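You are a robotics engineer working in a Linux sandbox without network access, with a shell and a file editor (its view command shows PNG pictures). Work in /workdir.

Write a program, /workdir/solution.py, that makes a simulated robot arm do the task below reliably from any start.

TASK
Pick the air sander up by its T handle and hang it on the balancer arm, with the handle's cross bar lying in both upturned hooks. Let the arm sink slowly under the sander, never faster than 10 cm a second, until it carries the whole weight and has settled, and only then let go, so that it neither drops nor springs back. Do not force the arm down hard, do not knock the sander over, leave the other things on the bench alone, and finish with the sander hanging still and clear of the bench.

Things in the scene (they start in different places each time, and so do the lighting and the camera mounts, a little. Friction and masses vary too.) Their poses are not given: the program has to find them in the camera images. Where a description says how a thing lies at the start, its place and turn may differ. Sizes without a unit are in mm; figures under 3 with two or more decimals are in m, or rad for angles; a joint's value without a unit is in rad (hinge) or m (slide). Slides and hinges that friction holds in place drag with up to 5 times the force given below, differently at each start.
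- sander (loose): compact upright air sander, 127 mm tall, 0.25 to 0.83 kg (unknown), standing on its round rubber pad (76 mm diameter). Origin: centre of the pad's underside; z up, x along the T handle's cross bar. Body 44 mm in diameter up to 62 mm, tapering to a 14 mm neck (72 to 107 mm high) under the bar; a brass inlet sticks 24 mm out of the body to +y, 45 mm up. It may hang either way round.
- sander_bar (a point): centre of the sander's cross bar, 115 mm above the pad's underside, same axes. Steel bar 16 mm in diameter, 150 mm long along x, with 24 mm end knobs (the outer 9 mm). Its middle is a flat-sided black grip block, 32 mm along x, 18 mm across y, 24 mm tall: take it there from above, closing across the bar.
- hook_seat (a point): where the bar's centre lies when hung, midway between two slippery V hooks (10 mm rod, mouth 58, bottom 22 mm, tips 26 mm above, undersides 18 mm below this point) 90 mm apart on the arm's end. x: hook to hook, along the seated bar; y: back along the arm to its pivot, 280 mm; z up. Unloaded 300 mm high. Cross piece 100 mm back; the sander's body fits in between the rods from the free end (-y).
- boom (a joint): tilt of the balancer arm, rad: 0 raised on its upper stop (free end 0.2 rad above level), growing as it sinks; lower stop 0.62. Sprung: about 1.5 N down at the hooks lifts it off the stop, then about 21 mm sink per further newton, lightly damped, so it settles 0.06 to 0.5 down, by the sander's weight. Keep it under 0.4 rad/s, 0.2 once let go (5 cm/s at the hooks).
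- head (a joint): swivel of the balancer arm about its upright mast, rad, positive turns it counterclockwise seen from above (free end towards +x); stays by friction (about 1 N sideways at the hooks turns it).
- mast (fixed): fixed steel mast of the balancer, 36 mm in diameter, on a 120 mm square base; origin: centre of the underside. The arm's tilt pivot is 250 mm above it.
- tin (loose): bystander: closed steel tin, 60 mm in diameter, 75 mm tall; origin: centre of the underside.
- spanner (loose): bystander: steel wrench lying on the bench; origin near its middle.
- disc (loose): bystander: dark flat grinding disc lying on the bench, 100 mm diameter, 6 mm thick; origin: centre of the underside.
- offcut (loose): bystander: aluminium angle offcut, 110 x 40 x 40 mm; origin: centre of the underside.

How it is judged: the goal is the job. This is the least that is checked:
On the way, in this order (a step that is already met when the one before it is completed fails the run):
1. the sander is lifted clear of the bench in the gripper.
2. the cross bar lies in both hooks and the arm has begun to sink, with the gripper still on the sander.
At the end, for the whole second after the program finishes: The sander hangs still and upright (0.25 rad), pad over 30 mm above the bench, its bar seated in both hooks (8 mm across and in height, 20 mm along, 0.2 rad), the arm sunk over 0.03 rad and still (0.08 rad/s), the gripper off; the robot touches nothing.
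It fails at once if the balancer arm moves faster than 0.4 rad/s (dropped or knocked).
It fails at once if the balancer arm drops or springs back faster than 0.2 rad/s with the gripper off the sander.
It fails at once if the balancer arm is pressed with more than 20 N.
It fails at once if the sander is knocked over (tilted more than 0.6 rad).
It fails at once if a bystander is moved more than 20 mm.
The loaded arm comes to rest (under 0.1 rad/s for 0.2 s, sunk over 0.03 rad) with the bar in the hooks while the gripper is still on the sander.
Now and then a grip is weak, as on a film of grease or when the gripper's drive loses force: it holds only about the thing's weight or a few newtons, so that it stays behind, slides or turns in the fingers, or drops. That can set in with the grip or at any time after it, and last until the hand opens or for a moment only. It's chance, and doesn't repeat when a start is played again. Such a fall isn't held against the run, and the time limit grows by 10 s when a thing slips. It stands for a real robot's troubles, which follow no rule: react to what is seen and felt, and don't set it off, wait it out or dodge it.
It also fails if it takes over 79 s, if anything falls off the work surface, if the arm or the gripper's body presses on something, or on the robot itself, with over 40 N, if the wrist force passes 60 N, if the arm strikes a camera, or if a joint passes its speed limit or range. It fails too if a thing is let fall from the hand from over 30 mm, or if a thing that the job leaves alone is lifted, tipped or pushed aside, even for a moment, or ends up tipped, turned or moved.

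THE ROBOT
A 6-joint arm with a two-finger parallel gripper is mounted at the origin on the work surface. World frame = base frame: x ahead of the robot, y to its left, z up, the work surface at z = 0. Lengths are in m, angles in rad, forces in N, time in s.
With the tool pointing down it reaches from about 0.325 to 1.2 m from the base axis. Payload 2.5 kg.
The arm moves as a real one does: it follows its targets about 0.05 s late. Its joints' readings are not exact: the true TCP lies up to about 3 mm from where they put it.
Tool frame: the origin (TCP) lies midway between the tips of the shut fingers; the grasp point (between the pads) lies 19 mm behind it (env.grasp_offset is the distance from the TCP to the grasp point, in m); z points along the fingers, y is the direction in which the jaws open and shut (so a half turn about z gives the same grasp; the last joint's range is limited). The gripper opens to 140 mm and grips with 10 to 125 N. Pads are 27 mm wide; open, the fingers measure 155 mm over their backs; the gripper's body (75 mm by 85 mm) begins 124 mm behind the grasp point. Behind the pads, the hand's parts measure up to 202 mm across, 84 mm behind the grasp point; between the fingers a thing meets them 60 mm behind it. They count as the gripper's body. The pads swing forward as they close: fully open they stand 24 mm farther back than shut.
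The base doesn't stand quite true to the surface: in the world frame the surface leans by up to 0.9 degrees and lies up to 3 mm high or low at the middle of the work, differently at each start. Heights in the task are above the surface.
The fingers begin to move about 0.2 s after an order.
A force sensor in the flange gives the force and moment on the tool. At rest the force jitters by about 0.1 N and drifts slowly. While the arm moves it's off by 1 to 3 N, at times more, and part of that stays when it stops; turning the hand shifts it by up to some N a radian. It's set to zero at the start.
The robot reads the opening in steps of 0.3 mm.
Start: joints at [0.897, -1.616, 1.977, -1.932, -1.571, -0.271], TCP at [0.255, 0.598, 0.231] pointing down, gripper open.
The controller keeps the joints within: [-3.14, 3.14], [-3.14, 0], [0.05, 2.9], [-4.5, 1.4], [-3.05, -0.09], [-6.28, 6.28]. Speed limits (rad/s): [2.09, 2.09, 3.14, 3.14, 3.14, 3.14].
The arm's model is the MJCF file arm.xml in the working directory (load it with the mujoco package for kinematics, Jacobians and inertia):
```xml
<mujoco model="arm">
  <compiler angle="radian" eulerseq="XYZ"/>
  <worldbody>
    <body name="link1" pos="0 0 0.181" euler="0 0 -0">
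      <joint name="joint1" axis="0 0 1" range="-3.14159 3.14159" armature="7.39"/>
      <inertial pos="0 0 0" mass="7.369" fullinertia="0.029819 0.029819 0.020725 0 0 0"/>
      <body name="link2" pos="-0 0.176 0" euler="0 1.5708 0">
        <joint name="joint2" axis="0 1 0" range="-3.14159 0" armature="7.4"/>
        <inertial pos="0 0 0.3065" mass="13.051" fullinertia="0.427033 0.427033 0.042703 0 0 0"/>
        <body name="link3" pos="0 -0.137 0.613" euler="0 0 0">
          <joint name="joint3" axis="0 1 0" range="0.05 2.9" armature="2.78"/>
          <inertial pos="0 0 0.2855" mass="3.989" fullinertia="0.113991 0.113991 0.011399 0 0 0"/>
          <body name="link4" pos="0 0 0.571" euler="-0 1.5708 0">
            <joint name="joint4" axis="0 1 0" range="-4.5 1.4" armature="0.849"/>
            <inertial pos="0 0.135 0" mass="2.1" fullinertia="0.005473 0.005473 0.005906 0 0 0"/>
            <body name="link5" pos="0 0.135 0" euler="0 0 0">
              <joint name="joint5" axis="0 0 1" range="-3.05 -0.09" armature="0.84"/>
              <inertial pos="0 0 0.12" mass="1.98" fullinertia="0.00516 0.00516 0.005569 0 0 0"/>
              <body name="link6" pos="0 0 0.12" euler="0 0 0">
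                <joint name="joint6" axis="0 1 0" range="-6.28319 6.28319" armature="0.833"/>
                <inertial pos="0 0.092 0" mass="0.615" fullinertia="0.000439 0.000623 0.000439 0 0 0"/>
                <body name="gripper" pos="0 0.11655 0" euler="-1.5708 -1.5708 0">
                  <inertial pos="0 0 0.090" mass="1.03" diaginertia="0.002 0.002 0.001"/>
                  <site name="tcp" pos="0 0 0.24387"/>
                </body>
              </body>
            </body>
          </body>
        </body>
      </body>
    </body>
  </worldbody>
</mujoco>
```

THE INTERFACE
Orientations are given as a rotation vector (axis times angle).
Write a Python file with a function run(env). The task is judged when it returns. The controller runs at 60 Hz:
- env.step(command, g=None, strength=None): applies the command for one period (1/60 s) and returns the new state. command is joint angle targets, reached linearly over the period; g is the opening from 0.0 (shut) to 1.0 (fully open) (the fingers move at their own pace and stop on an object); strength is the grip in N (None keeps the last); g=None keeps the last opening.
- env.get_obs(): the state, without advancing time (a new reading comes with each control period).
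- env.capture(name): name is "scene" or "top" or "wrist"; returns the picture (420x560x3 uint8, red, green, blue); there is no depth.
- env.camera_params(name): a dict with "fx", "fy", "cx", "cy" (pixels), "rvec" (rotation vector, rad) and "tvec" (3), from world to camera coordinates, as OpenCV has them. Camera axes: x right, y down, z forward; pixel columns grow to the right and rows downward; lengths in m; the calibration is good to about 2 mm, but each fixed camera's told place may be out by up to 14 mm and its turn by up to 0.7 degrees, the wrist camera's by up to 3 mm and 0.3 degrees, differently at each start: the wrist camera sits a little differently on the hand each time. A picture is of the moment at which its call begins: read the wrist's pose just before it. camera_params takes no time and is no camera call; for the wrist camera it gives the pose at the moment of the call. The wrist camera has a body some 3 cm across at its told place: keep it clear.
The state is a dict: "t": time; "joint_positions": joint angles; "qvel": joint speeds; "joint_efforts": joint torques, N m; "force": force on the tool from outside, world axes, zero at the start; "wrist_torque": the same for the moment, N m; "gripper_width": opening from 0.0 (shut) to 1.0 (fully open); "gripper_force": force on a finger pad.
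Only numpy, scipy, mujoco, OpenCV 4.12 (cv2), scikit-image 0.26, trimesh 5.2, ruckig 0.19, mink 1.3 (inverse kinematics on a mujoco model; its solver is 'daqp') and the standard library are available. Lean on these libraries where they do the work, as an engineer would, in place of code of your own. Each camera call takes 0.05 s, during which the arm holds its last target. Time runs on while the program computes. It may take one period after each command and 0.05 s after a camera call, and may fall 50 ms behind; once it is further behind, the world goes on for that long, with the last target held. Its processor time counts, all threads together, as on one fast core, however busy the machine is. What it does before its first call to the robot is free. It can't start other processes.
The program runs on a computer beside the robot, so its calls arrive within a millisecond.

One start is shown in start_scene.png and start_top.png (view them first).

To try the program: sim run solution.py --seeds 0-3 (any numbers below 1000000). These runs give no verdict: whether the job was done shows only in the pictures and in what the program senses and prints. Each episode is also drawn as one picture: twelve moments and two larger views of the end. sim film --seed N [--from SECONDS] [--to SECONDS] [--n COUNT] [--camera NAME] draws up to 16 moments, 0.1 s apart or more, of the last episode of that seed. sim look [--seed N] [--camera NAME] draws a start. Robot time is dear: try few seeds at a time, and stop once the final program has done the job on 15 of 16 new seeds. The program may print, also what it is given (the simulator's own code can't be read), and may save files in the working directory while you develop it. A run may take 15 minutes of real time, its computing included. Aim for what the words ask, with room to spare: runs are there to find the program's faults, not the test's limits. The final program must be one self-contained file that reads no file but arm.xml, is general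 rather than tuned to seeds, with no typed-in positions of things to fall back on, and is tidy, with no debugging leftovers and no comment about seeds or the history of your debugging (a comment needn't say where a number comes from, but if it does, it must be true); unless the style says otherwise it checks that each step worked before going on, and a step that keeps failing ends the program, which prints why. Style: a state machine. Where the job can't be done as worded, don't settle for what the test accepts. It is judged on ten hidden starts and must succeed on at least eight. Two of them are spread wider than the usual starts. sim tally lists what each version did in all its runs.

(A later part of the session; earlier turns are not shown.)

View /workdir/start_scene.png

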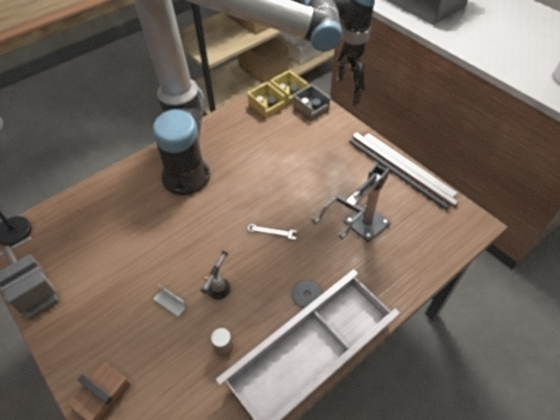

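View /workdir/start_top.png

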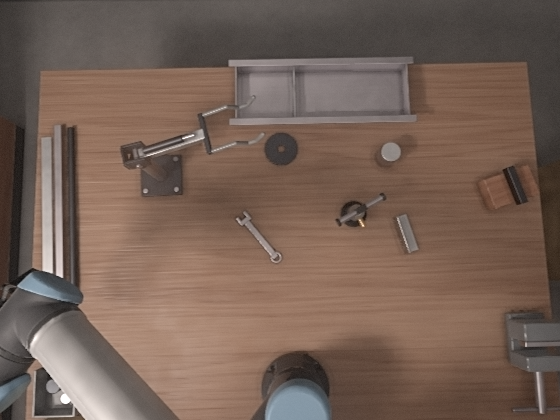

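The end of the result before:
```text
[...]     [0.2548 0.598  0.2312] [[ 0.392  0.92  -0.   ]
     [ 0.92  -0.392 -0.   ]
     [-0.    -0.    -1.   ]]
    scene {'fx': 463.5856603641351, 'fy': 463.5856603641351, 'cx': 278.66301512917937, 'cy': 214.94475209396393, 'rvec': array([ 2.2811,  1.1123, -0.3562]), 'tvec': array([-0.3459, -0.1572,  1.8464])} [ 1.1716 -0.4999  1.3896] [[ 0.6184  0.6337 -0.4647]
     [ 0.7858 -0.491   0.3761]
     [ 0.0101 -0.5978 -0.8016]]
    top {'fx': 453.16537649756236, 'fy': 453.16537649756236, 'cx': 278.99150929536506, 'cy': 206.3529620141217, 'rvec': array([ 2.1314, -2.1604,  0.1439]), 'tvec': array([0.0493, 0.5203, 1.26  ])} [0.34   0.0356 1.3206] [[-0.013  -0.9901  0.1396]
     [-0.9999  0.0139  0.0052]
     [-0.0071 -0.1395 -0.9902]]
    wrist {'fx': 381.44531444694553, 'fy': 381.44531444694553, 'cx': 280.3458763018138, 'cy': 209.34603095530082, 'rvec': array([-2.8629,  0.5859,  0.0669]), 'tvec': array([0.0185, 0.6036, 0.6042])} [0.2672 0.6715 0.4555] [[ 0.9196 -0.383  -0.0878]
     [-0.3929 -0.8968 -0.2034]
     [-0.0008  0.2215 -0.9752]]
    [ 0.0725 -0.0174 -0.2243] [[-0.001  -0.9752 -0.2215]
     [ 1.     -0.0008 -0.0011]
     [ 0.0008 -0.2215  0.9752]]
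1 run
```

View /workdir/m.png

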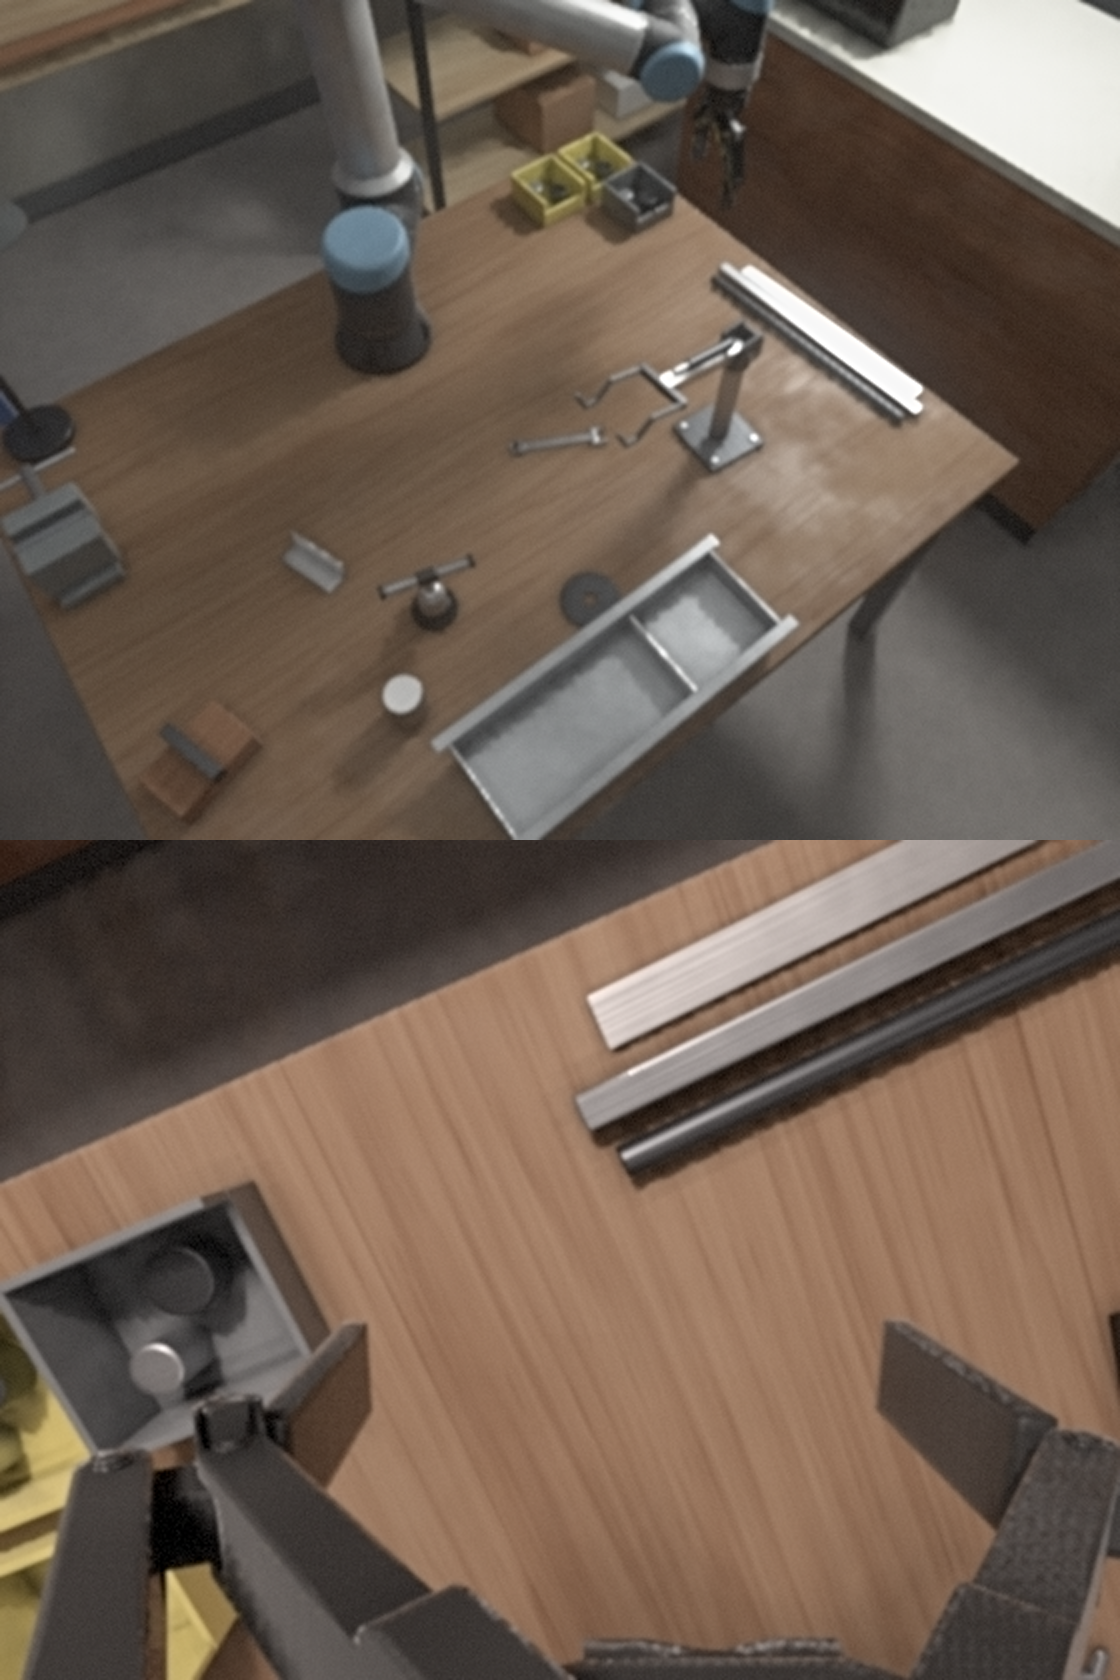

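```bash
cd /workdir; cat > lib.py <<'E'
import numpy as np, cv2, mujoco, pickle
from scipy.spatial.transform import Rotation as Ro
m=mujoco.MjModel.from_xml_path('arm.xml'); d=mujoco.MjData(m)
def fk(q):
    d.qpos[:]=q; mujoco.mj_kinematics(m,d); mujoco.mj_comPos(m,d)
    return d.site_xpos[0].copy(), d.site_xmat[0].reshape(3,3).copy()
def ik(p,R,q):
    q=q.copy(); J=np.zeros((6,6))
    for i in range(30):
        pp,RR=fk(q); e=np.r_[p-pp,Ro.from_matrix(R@RR.T).as_rotvec()]
        if np.abs(e).max()<1e-6: break
        mujoco.mj_jacSite(m,d,J[:3],J[3:],0); q+=np.linalg.solve(J,e)
    return q
def down(yaw,tilt=0,roll=0):
    return (Ro.from_euler('z',yaw)*Ro.from_euler('x',np.pi)*Ro.from_euler('y',tilt)*Ro.from_euler('x',roll)).as_matrix()
class B:
    def __init__(s,env):
        s.env=env; s.o=env.get_obs(); s.q=s.o['joint_positions'].copy(); s.p,s.R=fk(s.q); s.log=[]; s.shots=[]; s.g=None; s.st=None
    def step(s):
        s.o=s.env.step(s.q,s.g,s.st); s.log.append(dict(s.o,p=s.p.copy(),g=s.g))
    def wait(s,T):
        for i in range(int(T*60)): s.step()
    def go(s,p,R=None,T=2):
        R=s.R if R is None else R; p=np.array(p,float)
        p0,R0=s.p.copy(),s.R.copy(); rv=Ro.from_matrix(R@R0.T).as_rotvec(); n=int(T*60)
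        for i in range(1,n+1):
            u=i/n; u=u**3*(10-15*u+6*u*u)
            s.p=p0+(p-p0)*u; s.R=Ro.from_rotvec(rv*u).as_matrix()@R0; s.q=ik(s.p,s.R,s.q); s.step()
    def shot(s,n='wrist'):
        c=s.env.camera_params(n); q=s.env.get_obs()['joint_positions']; s.shots.append((n,c,s.env.capture(n),q))
def back(c,uv,z):
    R=Ro.from_rotvec(c['rvec']).as_matrix(); o=-R.T@c['tvec']; r=R.T@[(uv[0]-c['cx'])/c['fx'],(uv[1]-c['cy'])/c['fy'],1]
    return o+r*(z-o[2])/r[2]
E
cat lib.py > p1.py; cat >> p1.py <<'E'
def run(env):
    b=B(env); b.shot('top'); b.shot('scene'); c=b.shots[0][1]
    h=back(c,(262,157),.3); s=back(c,(385,190),.115); print(h,s)
    b.wait(2); b.go(b.p+[0,0,.27],T=1.5); b.wait(1)
    b.go(h+[-.08,0.03,.13],down(0),2.5); b.wait(1); b.shot()
    b.go(h+[-.12,0.03,.06],down(0,0.5),1.5); b.wait(.5); b.shot()
    b.go(h+[-.15,0.08,.05],down(0,0.9),1.5); b.wait(.5); b.shot()
    b.go(h+[0,-.08,.08],down(1.57,0.2),2); b.wait(.5); b.shot()
    b.go(s+[-.06,0,.2],down(0),2); b.wait(.5); b.shot()
    b.go(s+[-.06,0,.08],down(0,.3),1.5); b.wait(.5); b.shot()
    P=np.array([.45,0,.4]); b.go(P,down(0),2); b.wait(2)
    for dz,T in [(-.1,5),(.1,1),(-.1,2),(.02,2),(-.02,2),(.005,1),(.1,3),(-.1,8)]:
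        b.go(b.p+[0,0,dz],T=T); b.wait(2)
    b.g=0.13; b.wait(2); b.shot()
    pickle.dump((b.log,b.shots),open('d/p1.pkl','wb'))
E
sim run p1.py --seeds 0; python -c "import matplotlib" ; cat > plot.py <<'E'
import numpy as np, cv2
def plot(t,panels,fn='m.png',W=1600,H=230):
    out=[]
    for name,Y in panels:
        Y=np.array(Y,float); Y=Y.reshape(len(t),-1); im=np.full((H,W,3),255,np.uint8); lo,hi=np.nanmin(Y),np.nanmax(Y); hi+=1e-9
        X=(t-t[0])/(t[-1]-t[0])*(W-80)+70
        for v in np.linspace(lo,hi,6):
            y=int(H-15-(v-lo)/(hi-lo)*(H-30)); cv2.line(im,(70,y),(W,y),(225,)*3); cv2.putText(im,f'{v:.3f}',(2,y+4),0,.4,(0,0,0))
        st=max(1,round((t[-1]-t[0])/25))
        for v in np.arange(np.ceil(t[0]),t[-1],st):
            x=int((v-t[0])/(t[-1]-t[0])*(W-80)+70); cv2.line(im,(x,0),(x,H),(225,)*3); cv2.putText(im,f'{v:.0f}',(x,H-2),0,.4,(0,0,0))
        for k in range(Y.shape[1]):
            cv2.polylines(im,[np.c_[X,H-15-(Y[:,k]-lo)/(hi-lo)*(H-30)].astype(np.int32)],False,[(0,0,220),(0,160,0),(220,0,0),(0,0,0),(200,0,200),(0,160,200)][k])
        cv2.putText(im,name,(80,14),0,.5,(0,0,0)); out.append(im)
    cv2.imwrite(fn,np.vstack(out))
E
python -c "
import pickle,cv2,numpy as np
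from plot import plot
L,S=pickle.load(open('d/p1.pkl','rb'))
ims=[cv2.resize(s[2][...,::-1],None,fx=1.5,fy=1.5,interpolation=cv2.INTER_CUBIC) for s in S[2:8]]
cv2.imwrite('m.png',np.vstack([np.hstack(ims[i:i+2]) for i in (0,2,4)]))
g=lambda k:np.array([l[k] for l in L])
plot(g('t'),[('p',g('p')),('F',g('force')),('Fz',g('force')[:,2]),('M',g('wrist_torque')),('eff',g('joint_efforts'))],'m2.png')"
```

View /workdir/m.png

View /workdir/m2.png

```text
seed 0: ran (66.8 s, 0.05 s of it while the program computed)
  peaks (forces smoothed over 0.04 s; joint_speed as a share of its limit): {'wrist_N': 1.15, 'joint_speed': 0.63}
  printed:
    [0.5995352  0.07865265 0.3       ] [ 0.55043594 -0.24448526  0.115     ]
seed 0 drawn, picture: /workdir/pics/film_2_0.png
1 run
Traceback (most recent call last):
  File "<string>", line 1, in <module>
    import matplotlib
ModuleNotFoundError: No module named 'matplotlib'
```

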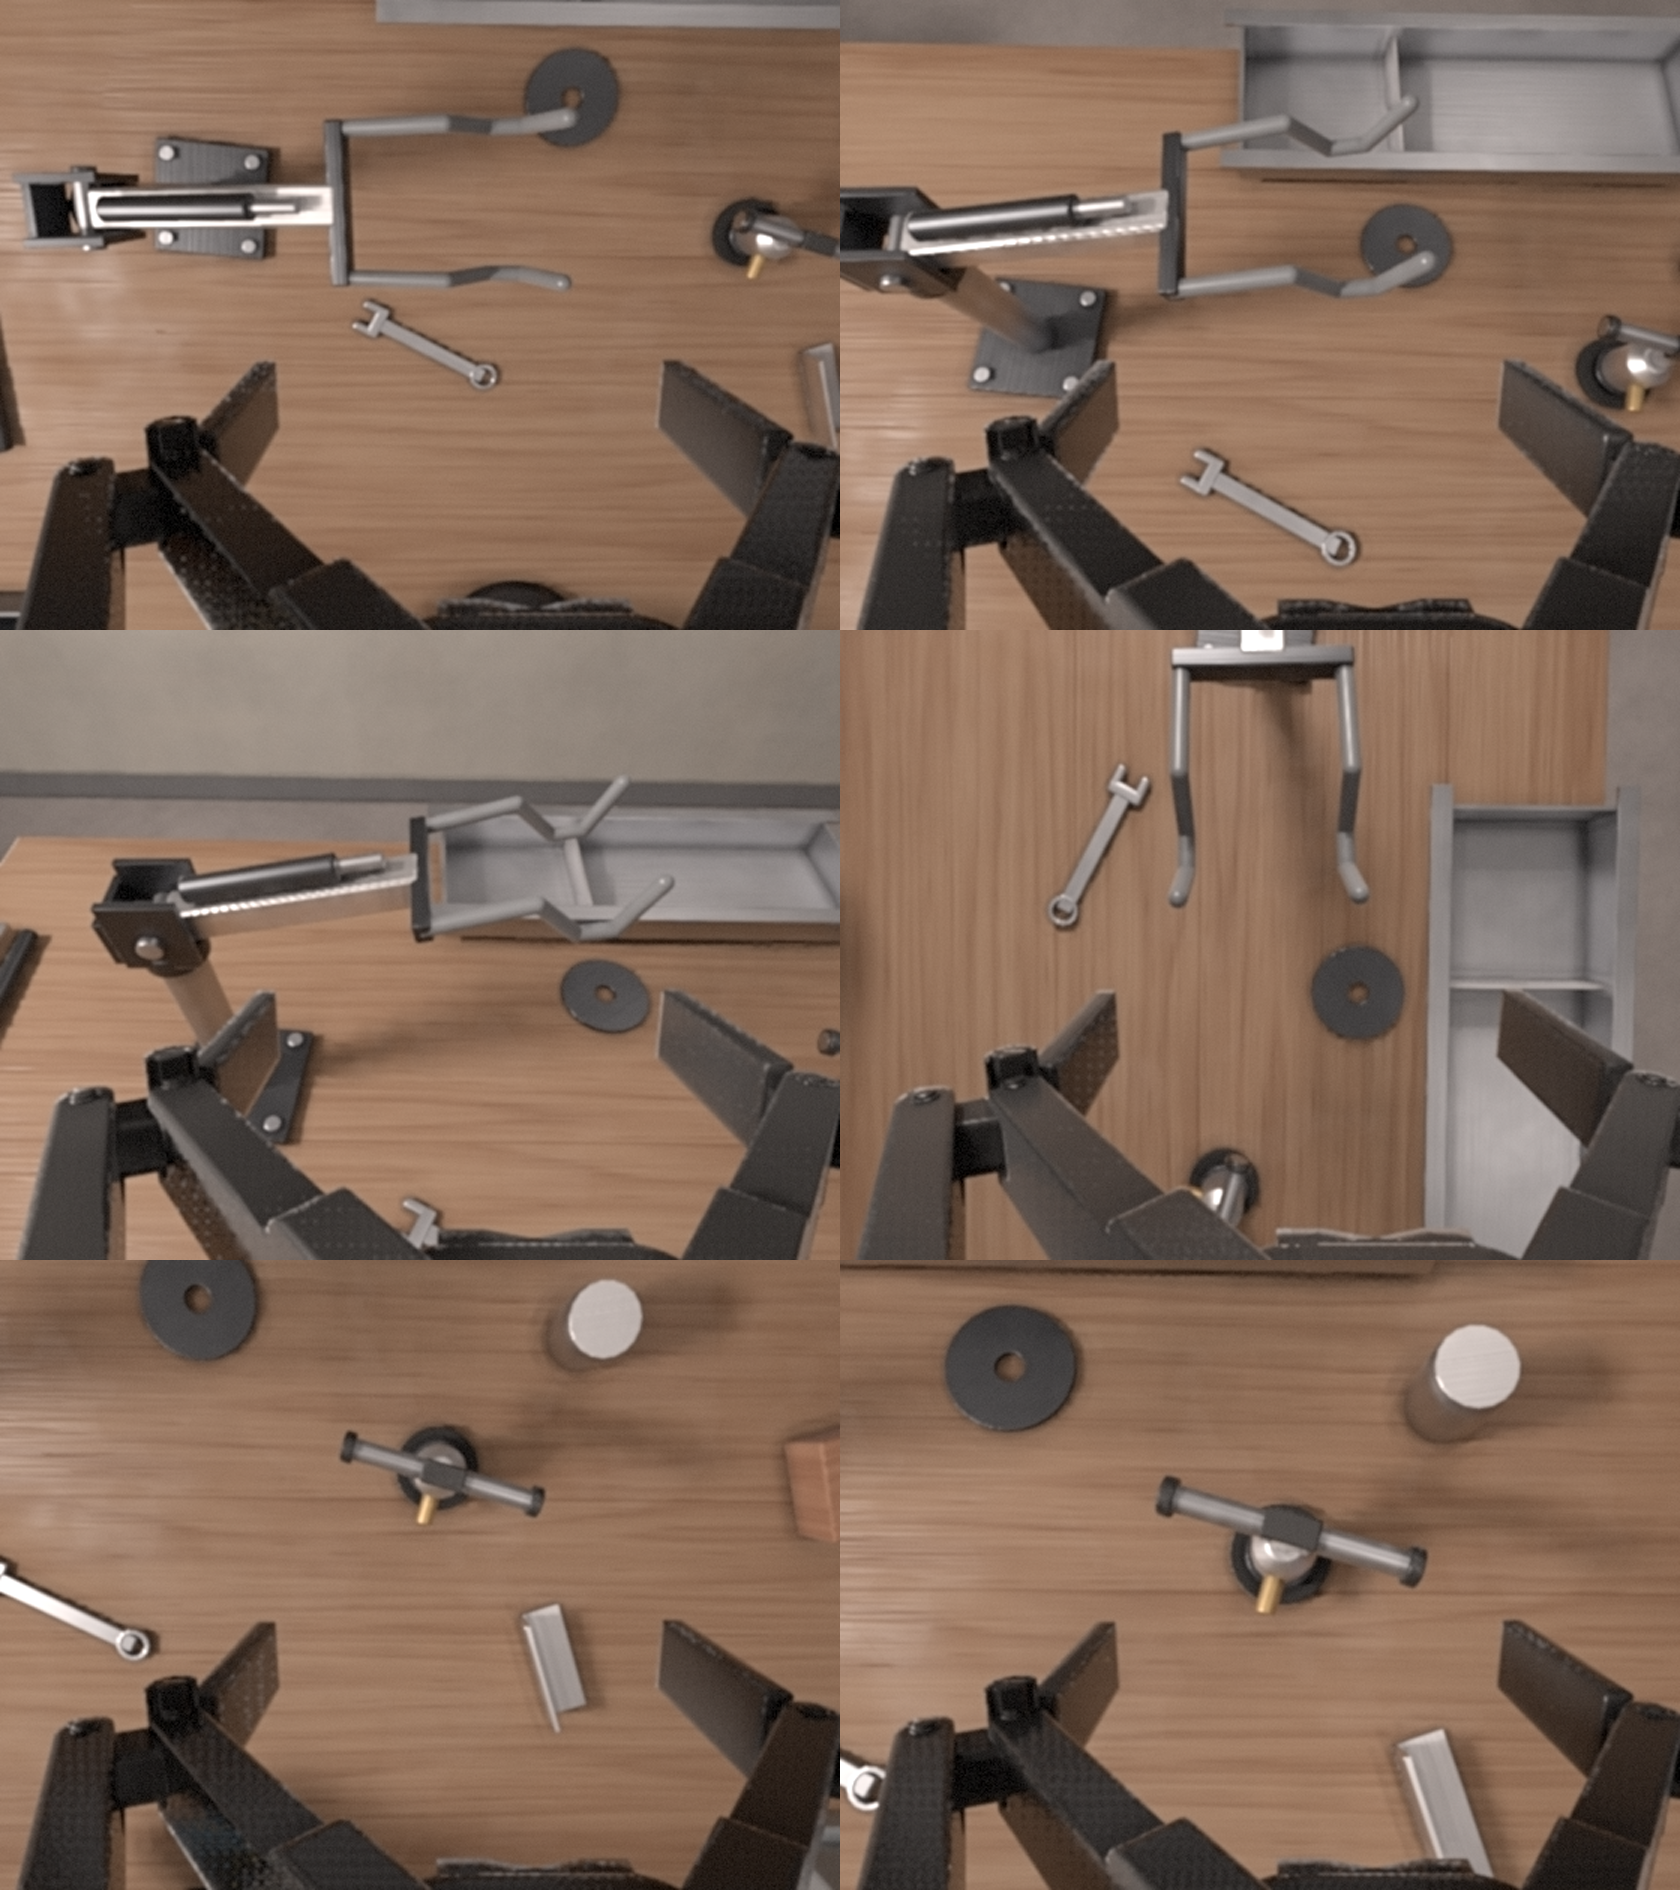

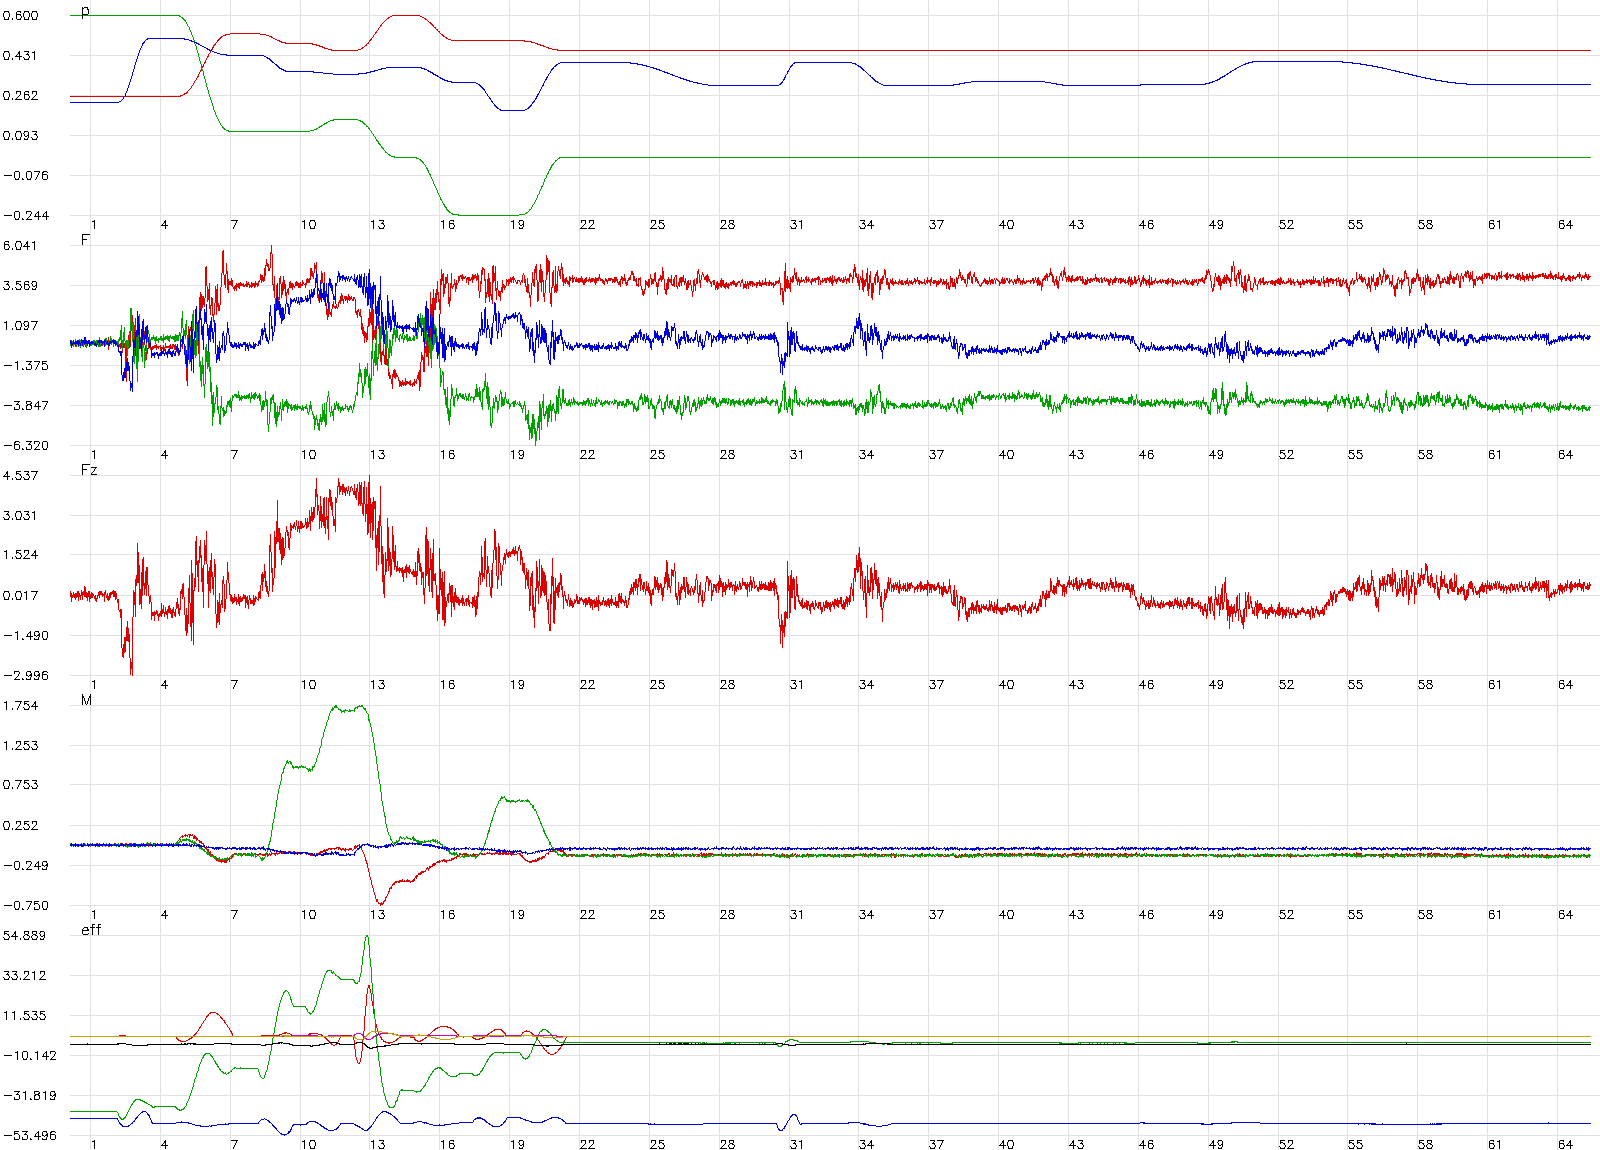

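```bash
cd /workdir; cat > a1.py <<'E'
from lib import *
from plot import plot
L,S=pickle.load(open('d/p1.pkl','rb'))
g=lambda k:np.array([l[k] for l in L])
Q=g('joint_positions');T=g('joint_efforts');t=g('t')
Rs=[];F=[];P=[]
for q,tau in zip(Q,T):
    d.qpos[:]=q;d.qvel[:]=0;mujoco.mj_forward(m,d);J=np.zeros((6,6));mujoco.mj_jacSite(m,d,J[:3],J[3:],0)
    r=d.qfrc_bias-tau;Rs.append(r);F.append(np.linalg.solve(J.T,r));P.append(d.site_xpos[0].copy())
Rs=np.array(Rs);F=np.array(F);k=t>21.5;P=np.array(P)
plot(t[k],[('p',g('p')[k,2]),('res',np.clip(Rs[k],-2,2)),('Fz',np.clip(F[k,2],np.median(F[k,2])-.5,np.median(F[k,2])+.5)),('Fxy',np.clip(F[k,:2],-2,2)),('perr',np.clip((P-g('p'))[k],-.001,.001)),('w',np.c_[g('gripper_width')[k]])],'m2.png')
np.set_printoptions(precision=3,suppress=True)
for a in [1,4,7.5,14.5,17,19.2,23,29,32.5,36.5,41,45,48,53,62,65]:
    k=(t>a-.3)&(t<a+.3);print(a,F[k].mean(0),F[k].std(0)[:3],g('force')[k].mean(0))
E
python a1.py
```

View /workdir/m2.png

```text
1 [ 0.424  1.06  -0.164 -0.342  0.134 -0.002] [0.038 0.055 0.066] [-0.041 -0.012 -0.001]
4 [ 0.438  1.042  0.084 -0.359  0.163  0.001] [0.047 0.063 0.087] [-0.288  0.247 -0.669]
7.5 [-0.144  0.357  0.054 -0.103 -0.053  0.004] [0.053 0.072 0.058] [ 3.546 -3.348 -0.161]
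14.5 [ 0.415  0.596  0.206 -0.152  0.178  0.069] [1.993 0.117 0.411] [-2.481  0.293  0.943]
17 [-0.517  0.546  0.025 -0.195 -0.181 -0.082] [0.098 0.756 0.238] [ 3.961 -3.316 -0.213]
19.2 [-0.531  0.947  0.295 -0.28  -0.213 -0.084] [0.128 0.371 0.32 ] [ 3.826 -3.775  1.598]
23 [-0.418  0.342  0.023 -0.099 -0.16   0.004] [0.067 0.078 0.056] [ 3.88  -3.69  -0.272]
29 [-0.461  0.369  0.105 -0.108 -0.153 -0.007] [0.058 0.078 0.051] [ 3.65  -3.677  0.353]
32.5 [-0.411  0.377  0.034 -0.116 -0.149 -0.007] [0.069 0.069 0.055] [ 3.874 -3.707 -0.398]
36.5 [-0.441  0.353  0.087 -0.104 -0.158 -0.003] [0.067 0.083 0.066] [ 3.767 -3.858  0.31 ]
41 [-0.458  0.33   0.076 -0.096 -0.164  0.003] [0.075 0.082 0.046] [ 3.803 -3.29  -0.502]
45 [-0.466  0.329  0.096 -0.098 -0.161  0.005] [0.087 0.088 0.051] [ 3.854 -3.531  0.388]
48 [-0.462  0.352  0.1   -0.096 -0.16   0.002] [0.063 0.074 0.056] [ 3.755 -3.745 -0.322]
53 [-0.436  0.331  0.034 -0.096 -0.158  0.002] [0.062 0.077 0.055] [ 3.728 -3.671 -0.638]
62 [-0.464  0.32   0.08  -0.093 -0.165  0.007] [0.065 0.071 0.059] [ 4.102 -3.957  0.293]
65 [-0.457  0.326  0.091 -0.094 -0.162  0.003] [0.061 0.076 0.062] [ 4.067 -4.031  0.357]
```

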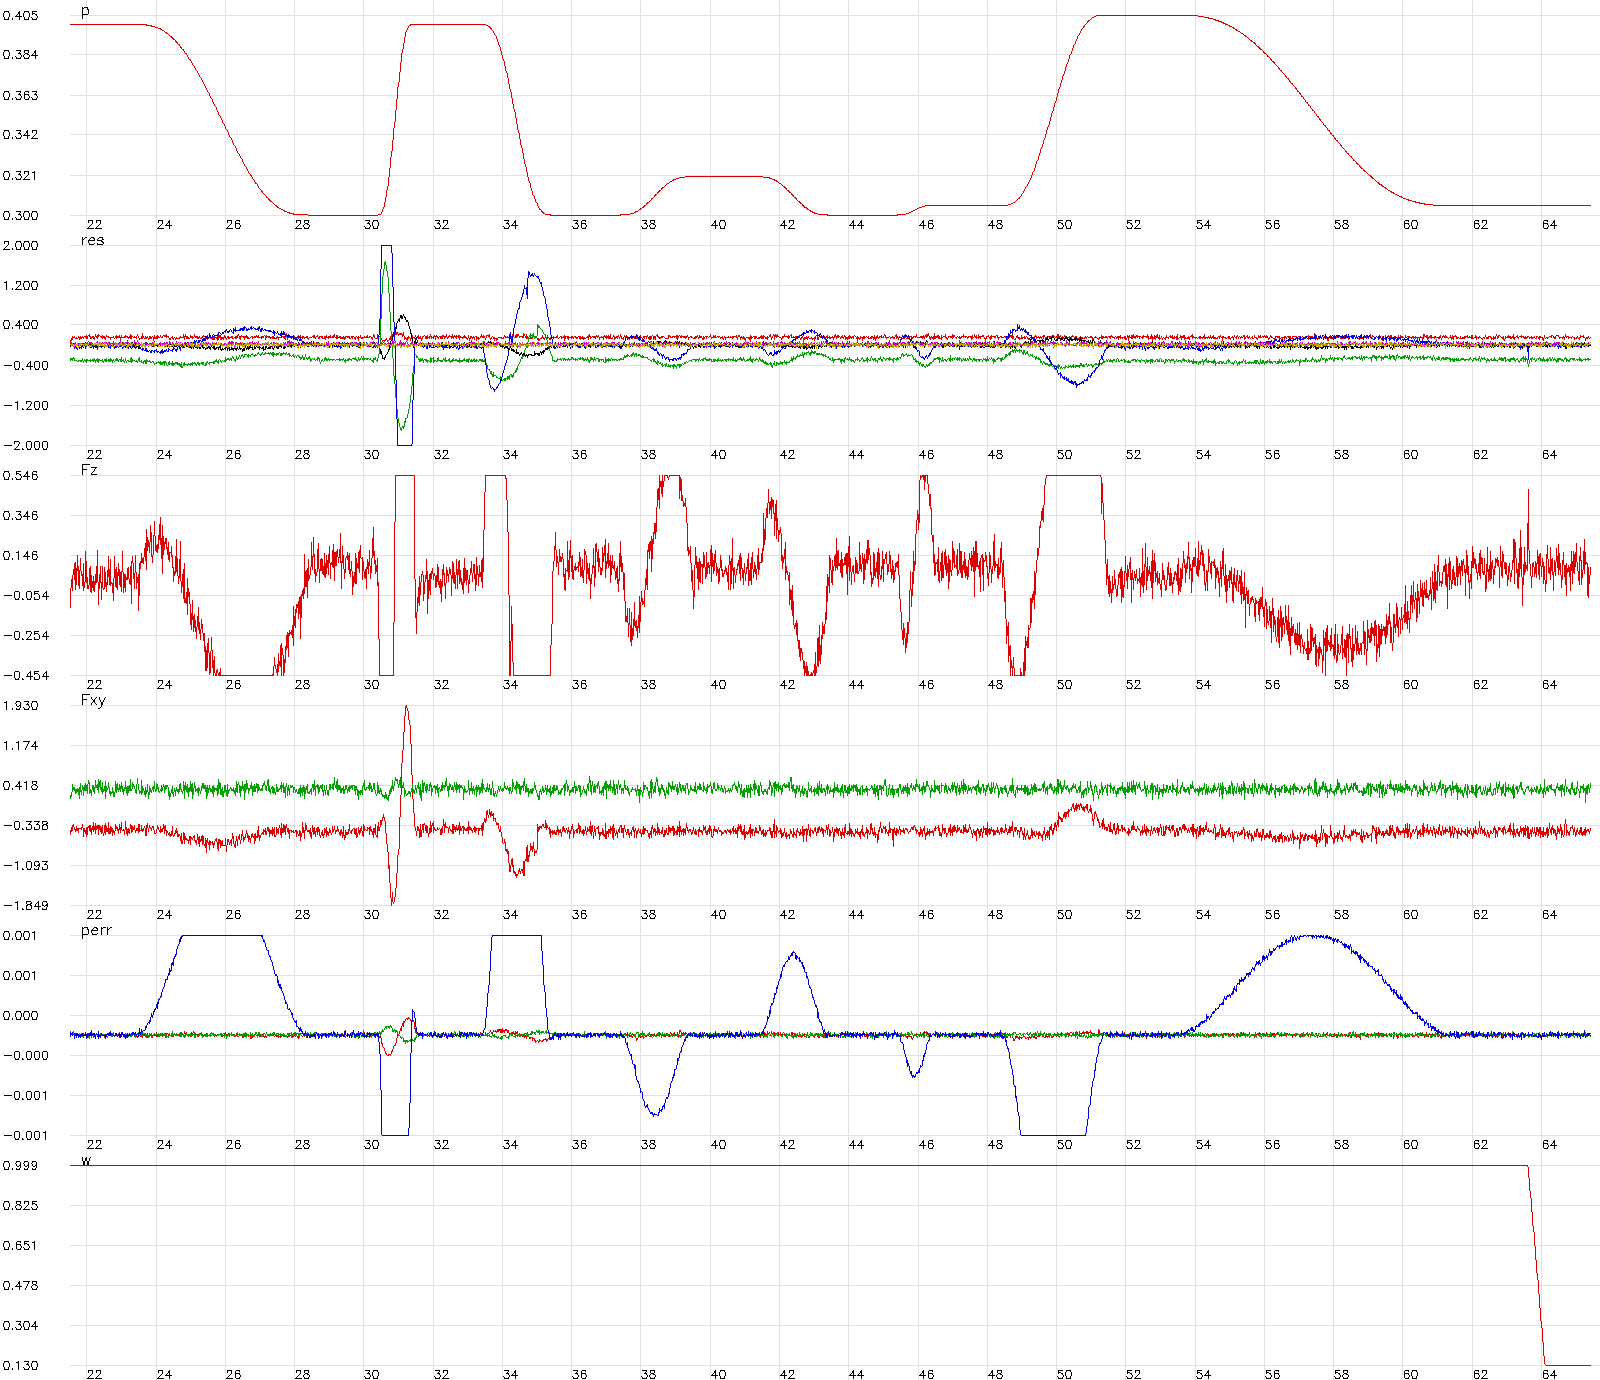

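```bash
cd /workdir; cat > a2.py <<'E'
from lib import *
from scipy.optimize import least_squares
np.set_printoptions(precision=1,suppress=True)
L,S=pickle.load(open('d/p1.pkl','rb'))
def proj(c,P):
    X=Ro.from_rotvec(c['rvec']).apply(P)+c['tvec']; return X[...,:2]/X[...,2:]*[c['fx'],c['fy']]+[c['cx'],c['cy']]
off=[(0,0),(840,0),(0,630),(840,630)]
U=[[(345,128),(448,123),(493,128),(530,124),(570,118),(349,276),(450,280),(497,273),(530,276),(563,283),(88,246),(333,124),(340,284)],
[(1186,141),(1287,122),(1332,148),(1366,143),(1411,102),(1186,286),(1293,274),(1342,291),(1378,288),(1427,260),(889,283),(1174,134),(1169,290)],
[(430,824),(521,802),(553,832),(580,829),(624,781),(433,922),(543,905),(580,932),(615,929),(667,882),(147,948),(418,820),(423,927)],
[(1346,668),(1352,770),(1346,835),(1347,860),(1360,890),(1182,668),(1180,773),(1186,838),(1186,865),(1178,898),None,(1354,654),(1173,656)]]
P=[]
for i in range(13):
    r=least_squares(lambda p:np.concatenate([proj(S[2+v][1],p)-((np.array(U[v][i])-off[v]+.5)/1.5-.5) for v in range(4) if U[v][i]]),[.6,.1,.3]);P.append(r.x);print(r.x*1e3,np.abs(r.fun).max())
P=np.array(P);x=(P[:5]-P[5:10]).mean(0);x/=np.linalg.norm(x);y=np.cross([0,0,1],x);y/=np.linalg.norm(y);z=np.cross(x,y)
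R=np.c_[x,y,z]@Ro.from_euler('x',-.2).as_matrix();o=P[[2,3,7,8]].mean(0)+R[:,2]*.013
print(o*1e3,x*1e3);print((P-o)@R*1e3)
# dynamics
g=lambda k:np.array([l[k] for l in L])
Q=g('joint_positions');T=g('joint_efforts');t=g('t');V=g('qvel')
from scipy.ndimage import gaussian_filter1d as gf
A=np.gradient(gf(V,3,axis=0),t,axis=0);Rs=[]
for q,v,a in zip(Q,V,A):
    d.qpos[:]=q;d.qvel[:]=v;mujoco.mj_forward(m,d);r=np.zeros(6);mujoco.mj_mulM(m,d,r,a);Rs.append(np.r_[r,d.qfrc_bias])
Rs=np.array(Rs);res=Rs[:,:6]+gf(Rs[:,6:]-T,3,axis=0);Vf=gf(V,3,axis=0)
np.set_printoptions(precision=3)
k=(t<7)|(t>19.6)
for j in range(6):
    X=np.c_[Vf[:,j],np.ones(len(t))];c=np.linalg.lstsq(X[k],res[k,j])[0];print(j,c,(res[:,j]-X@c)[k].std())
from plot import plot
plot(t,[('v',V),('res',np.clip(res,-5,5))],'m2.png',H=400)
ims=[cv2.resize(s[2][40:260,140:460,::-1],None,fx=3,fy=3,interpolation=cv2.INTER_CUBIC) for s in S[6:8]]
cv2.imwrite('m.png',np.vstack(ims+[cv2.resize(S[8][2][...,::-1],(960,720))]))
E
python a2.py
```

View /workdir/m.png

View /workdir/m2.png

```text
[627.2 170.9 293.5] 2.5426883710470065
[628.3 110.6 310.4] 2.4972195036444447
[628.9  82.1 283.1] 3.309973992256431
[629.4  63.5 288. ] 4.123741201360872
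[629.6  45.6 326.3] 3.079342671441964
[536.9 169.5 295.1] 2.774422435420604
[537.4 108.7 309.6] 2.501556879856139
[537.6  79.4 283.8] 2.785751497888043
[537.1  60.7 289.3] 4.720698231532424
[538.7  43.1 325.6] 3.1654676619519364
[550.8 356.5 255.4] 2.0672427789946397
[630.6 178.2 294.5] 3.865988829586115
[532.6 176.1 296.7] 2.1625009505266917
[583.2  74.  298.8] [999.7  24.6  -4.2]
[[ 46.4  94.9  14. ]
 [ 45.9  32.4  18.6]
 [ 45.9   9.9 -13.8]
 [ 45.9  -9.3 -12.7]
 [ 45.5 -34.5  21.3]
 [-44.   95.5  15.4]
 [-45.   33.   17.5]
 [-45.4   9.4 -13.6]
 [-46.4 -10.  -11.9]
 [-45.4 -34.5  20.2]
 [-25.3 286.2  13.7]
 [ 50.  101.7  16.5]
 [-48.1 101.7  18.3]]
0 [11.821  0.135] 0.5832255155852136
1 [ 9.307 -0.218] 0.38095884239346256
2 [ 4.025 -0.026] 0.20087924254256487
3 [0.996 0.   ] 0.05298969031866154
4 [0.797 0.019] 0.011520013043534146
5 [ 0.982 -0.   ] 0.026841768794141296
```

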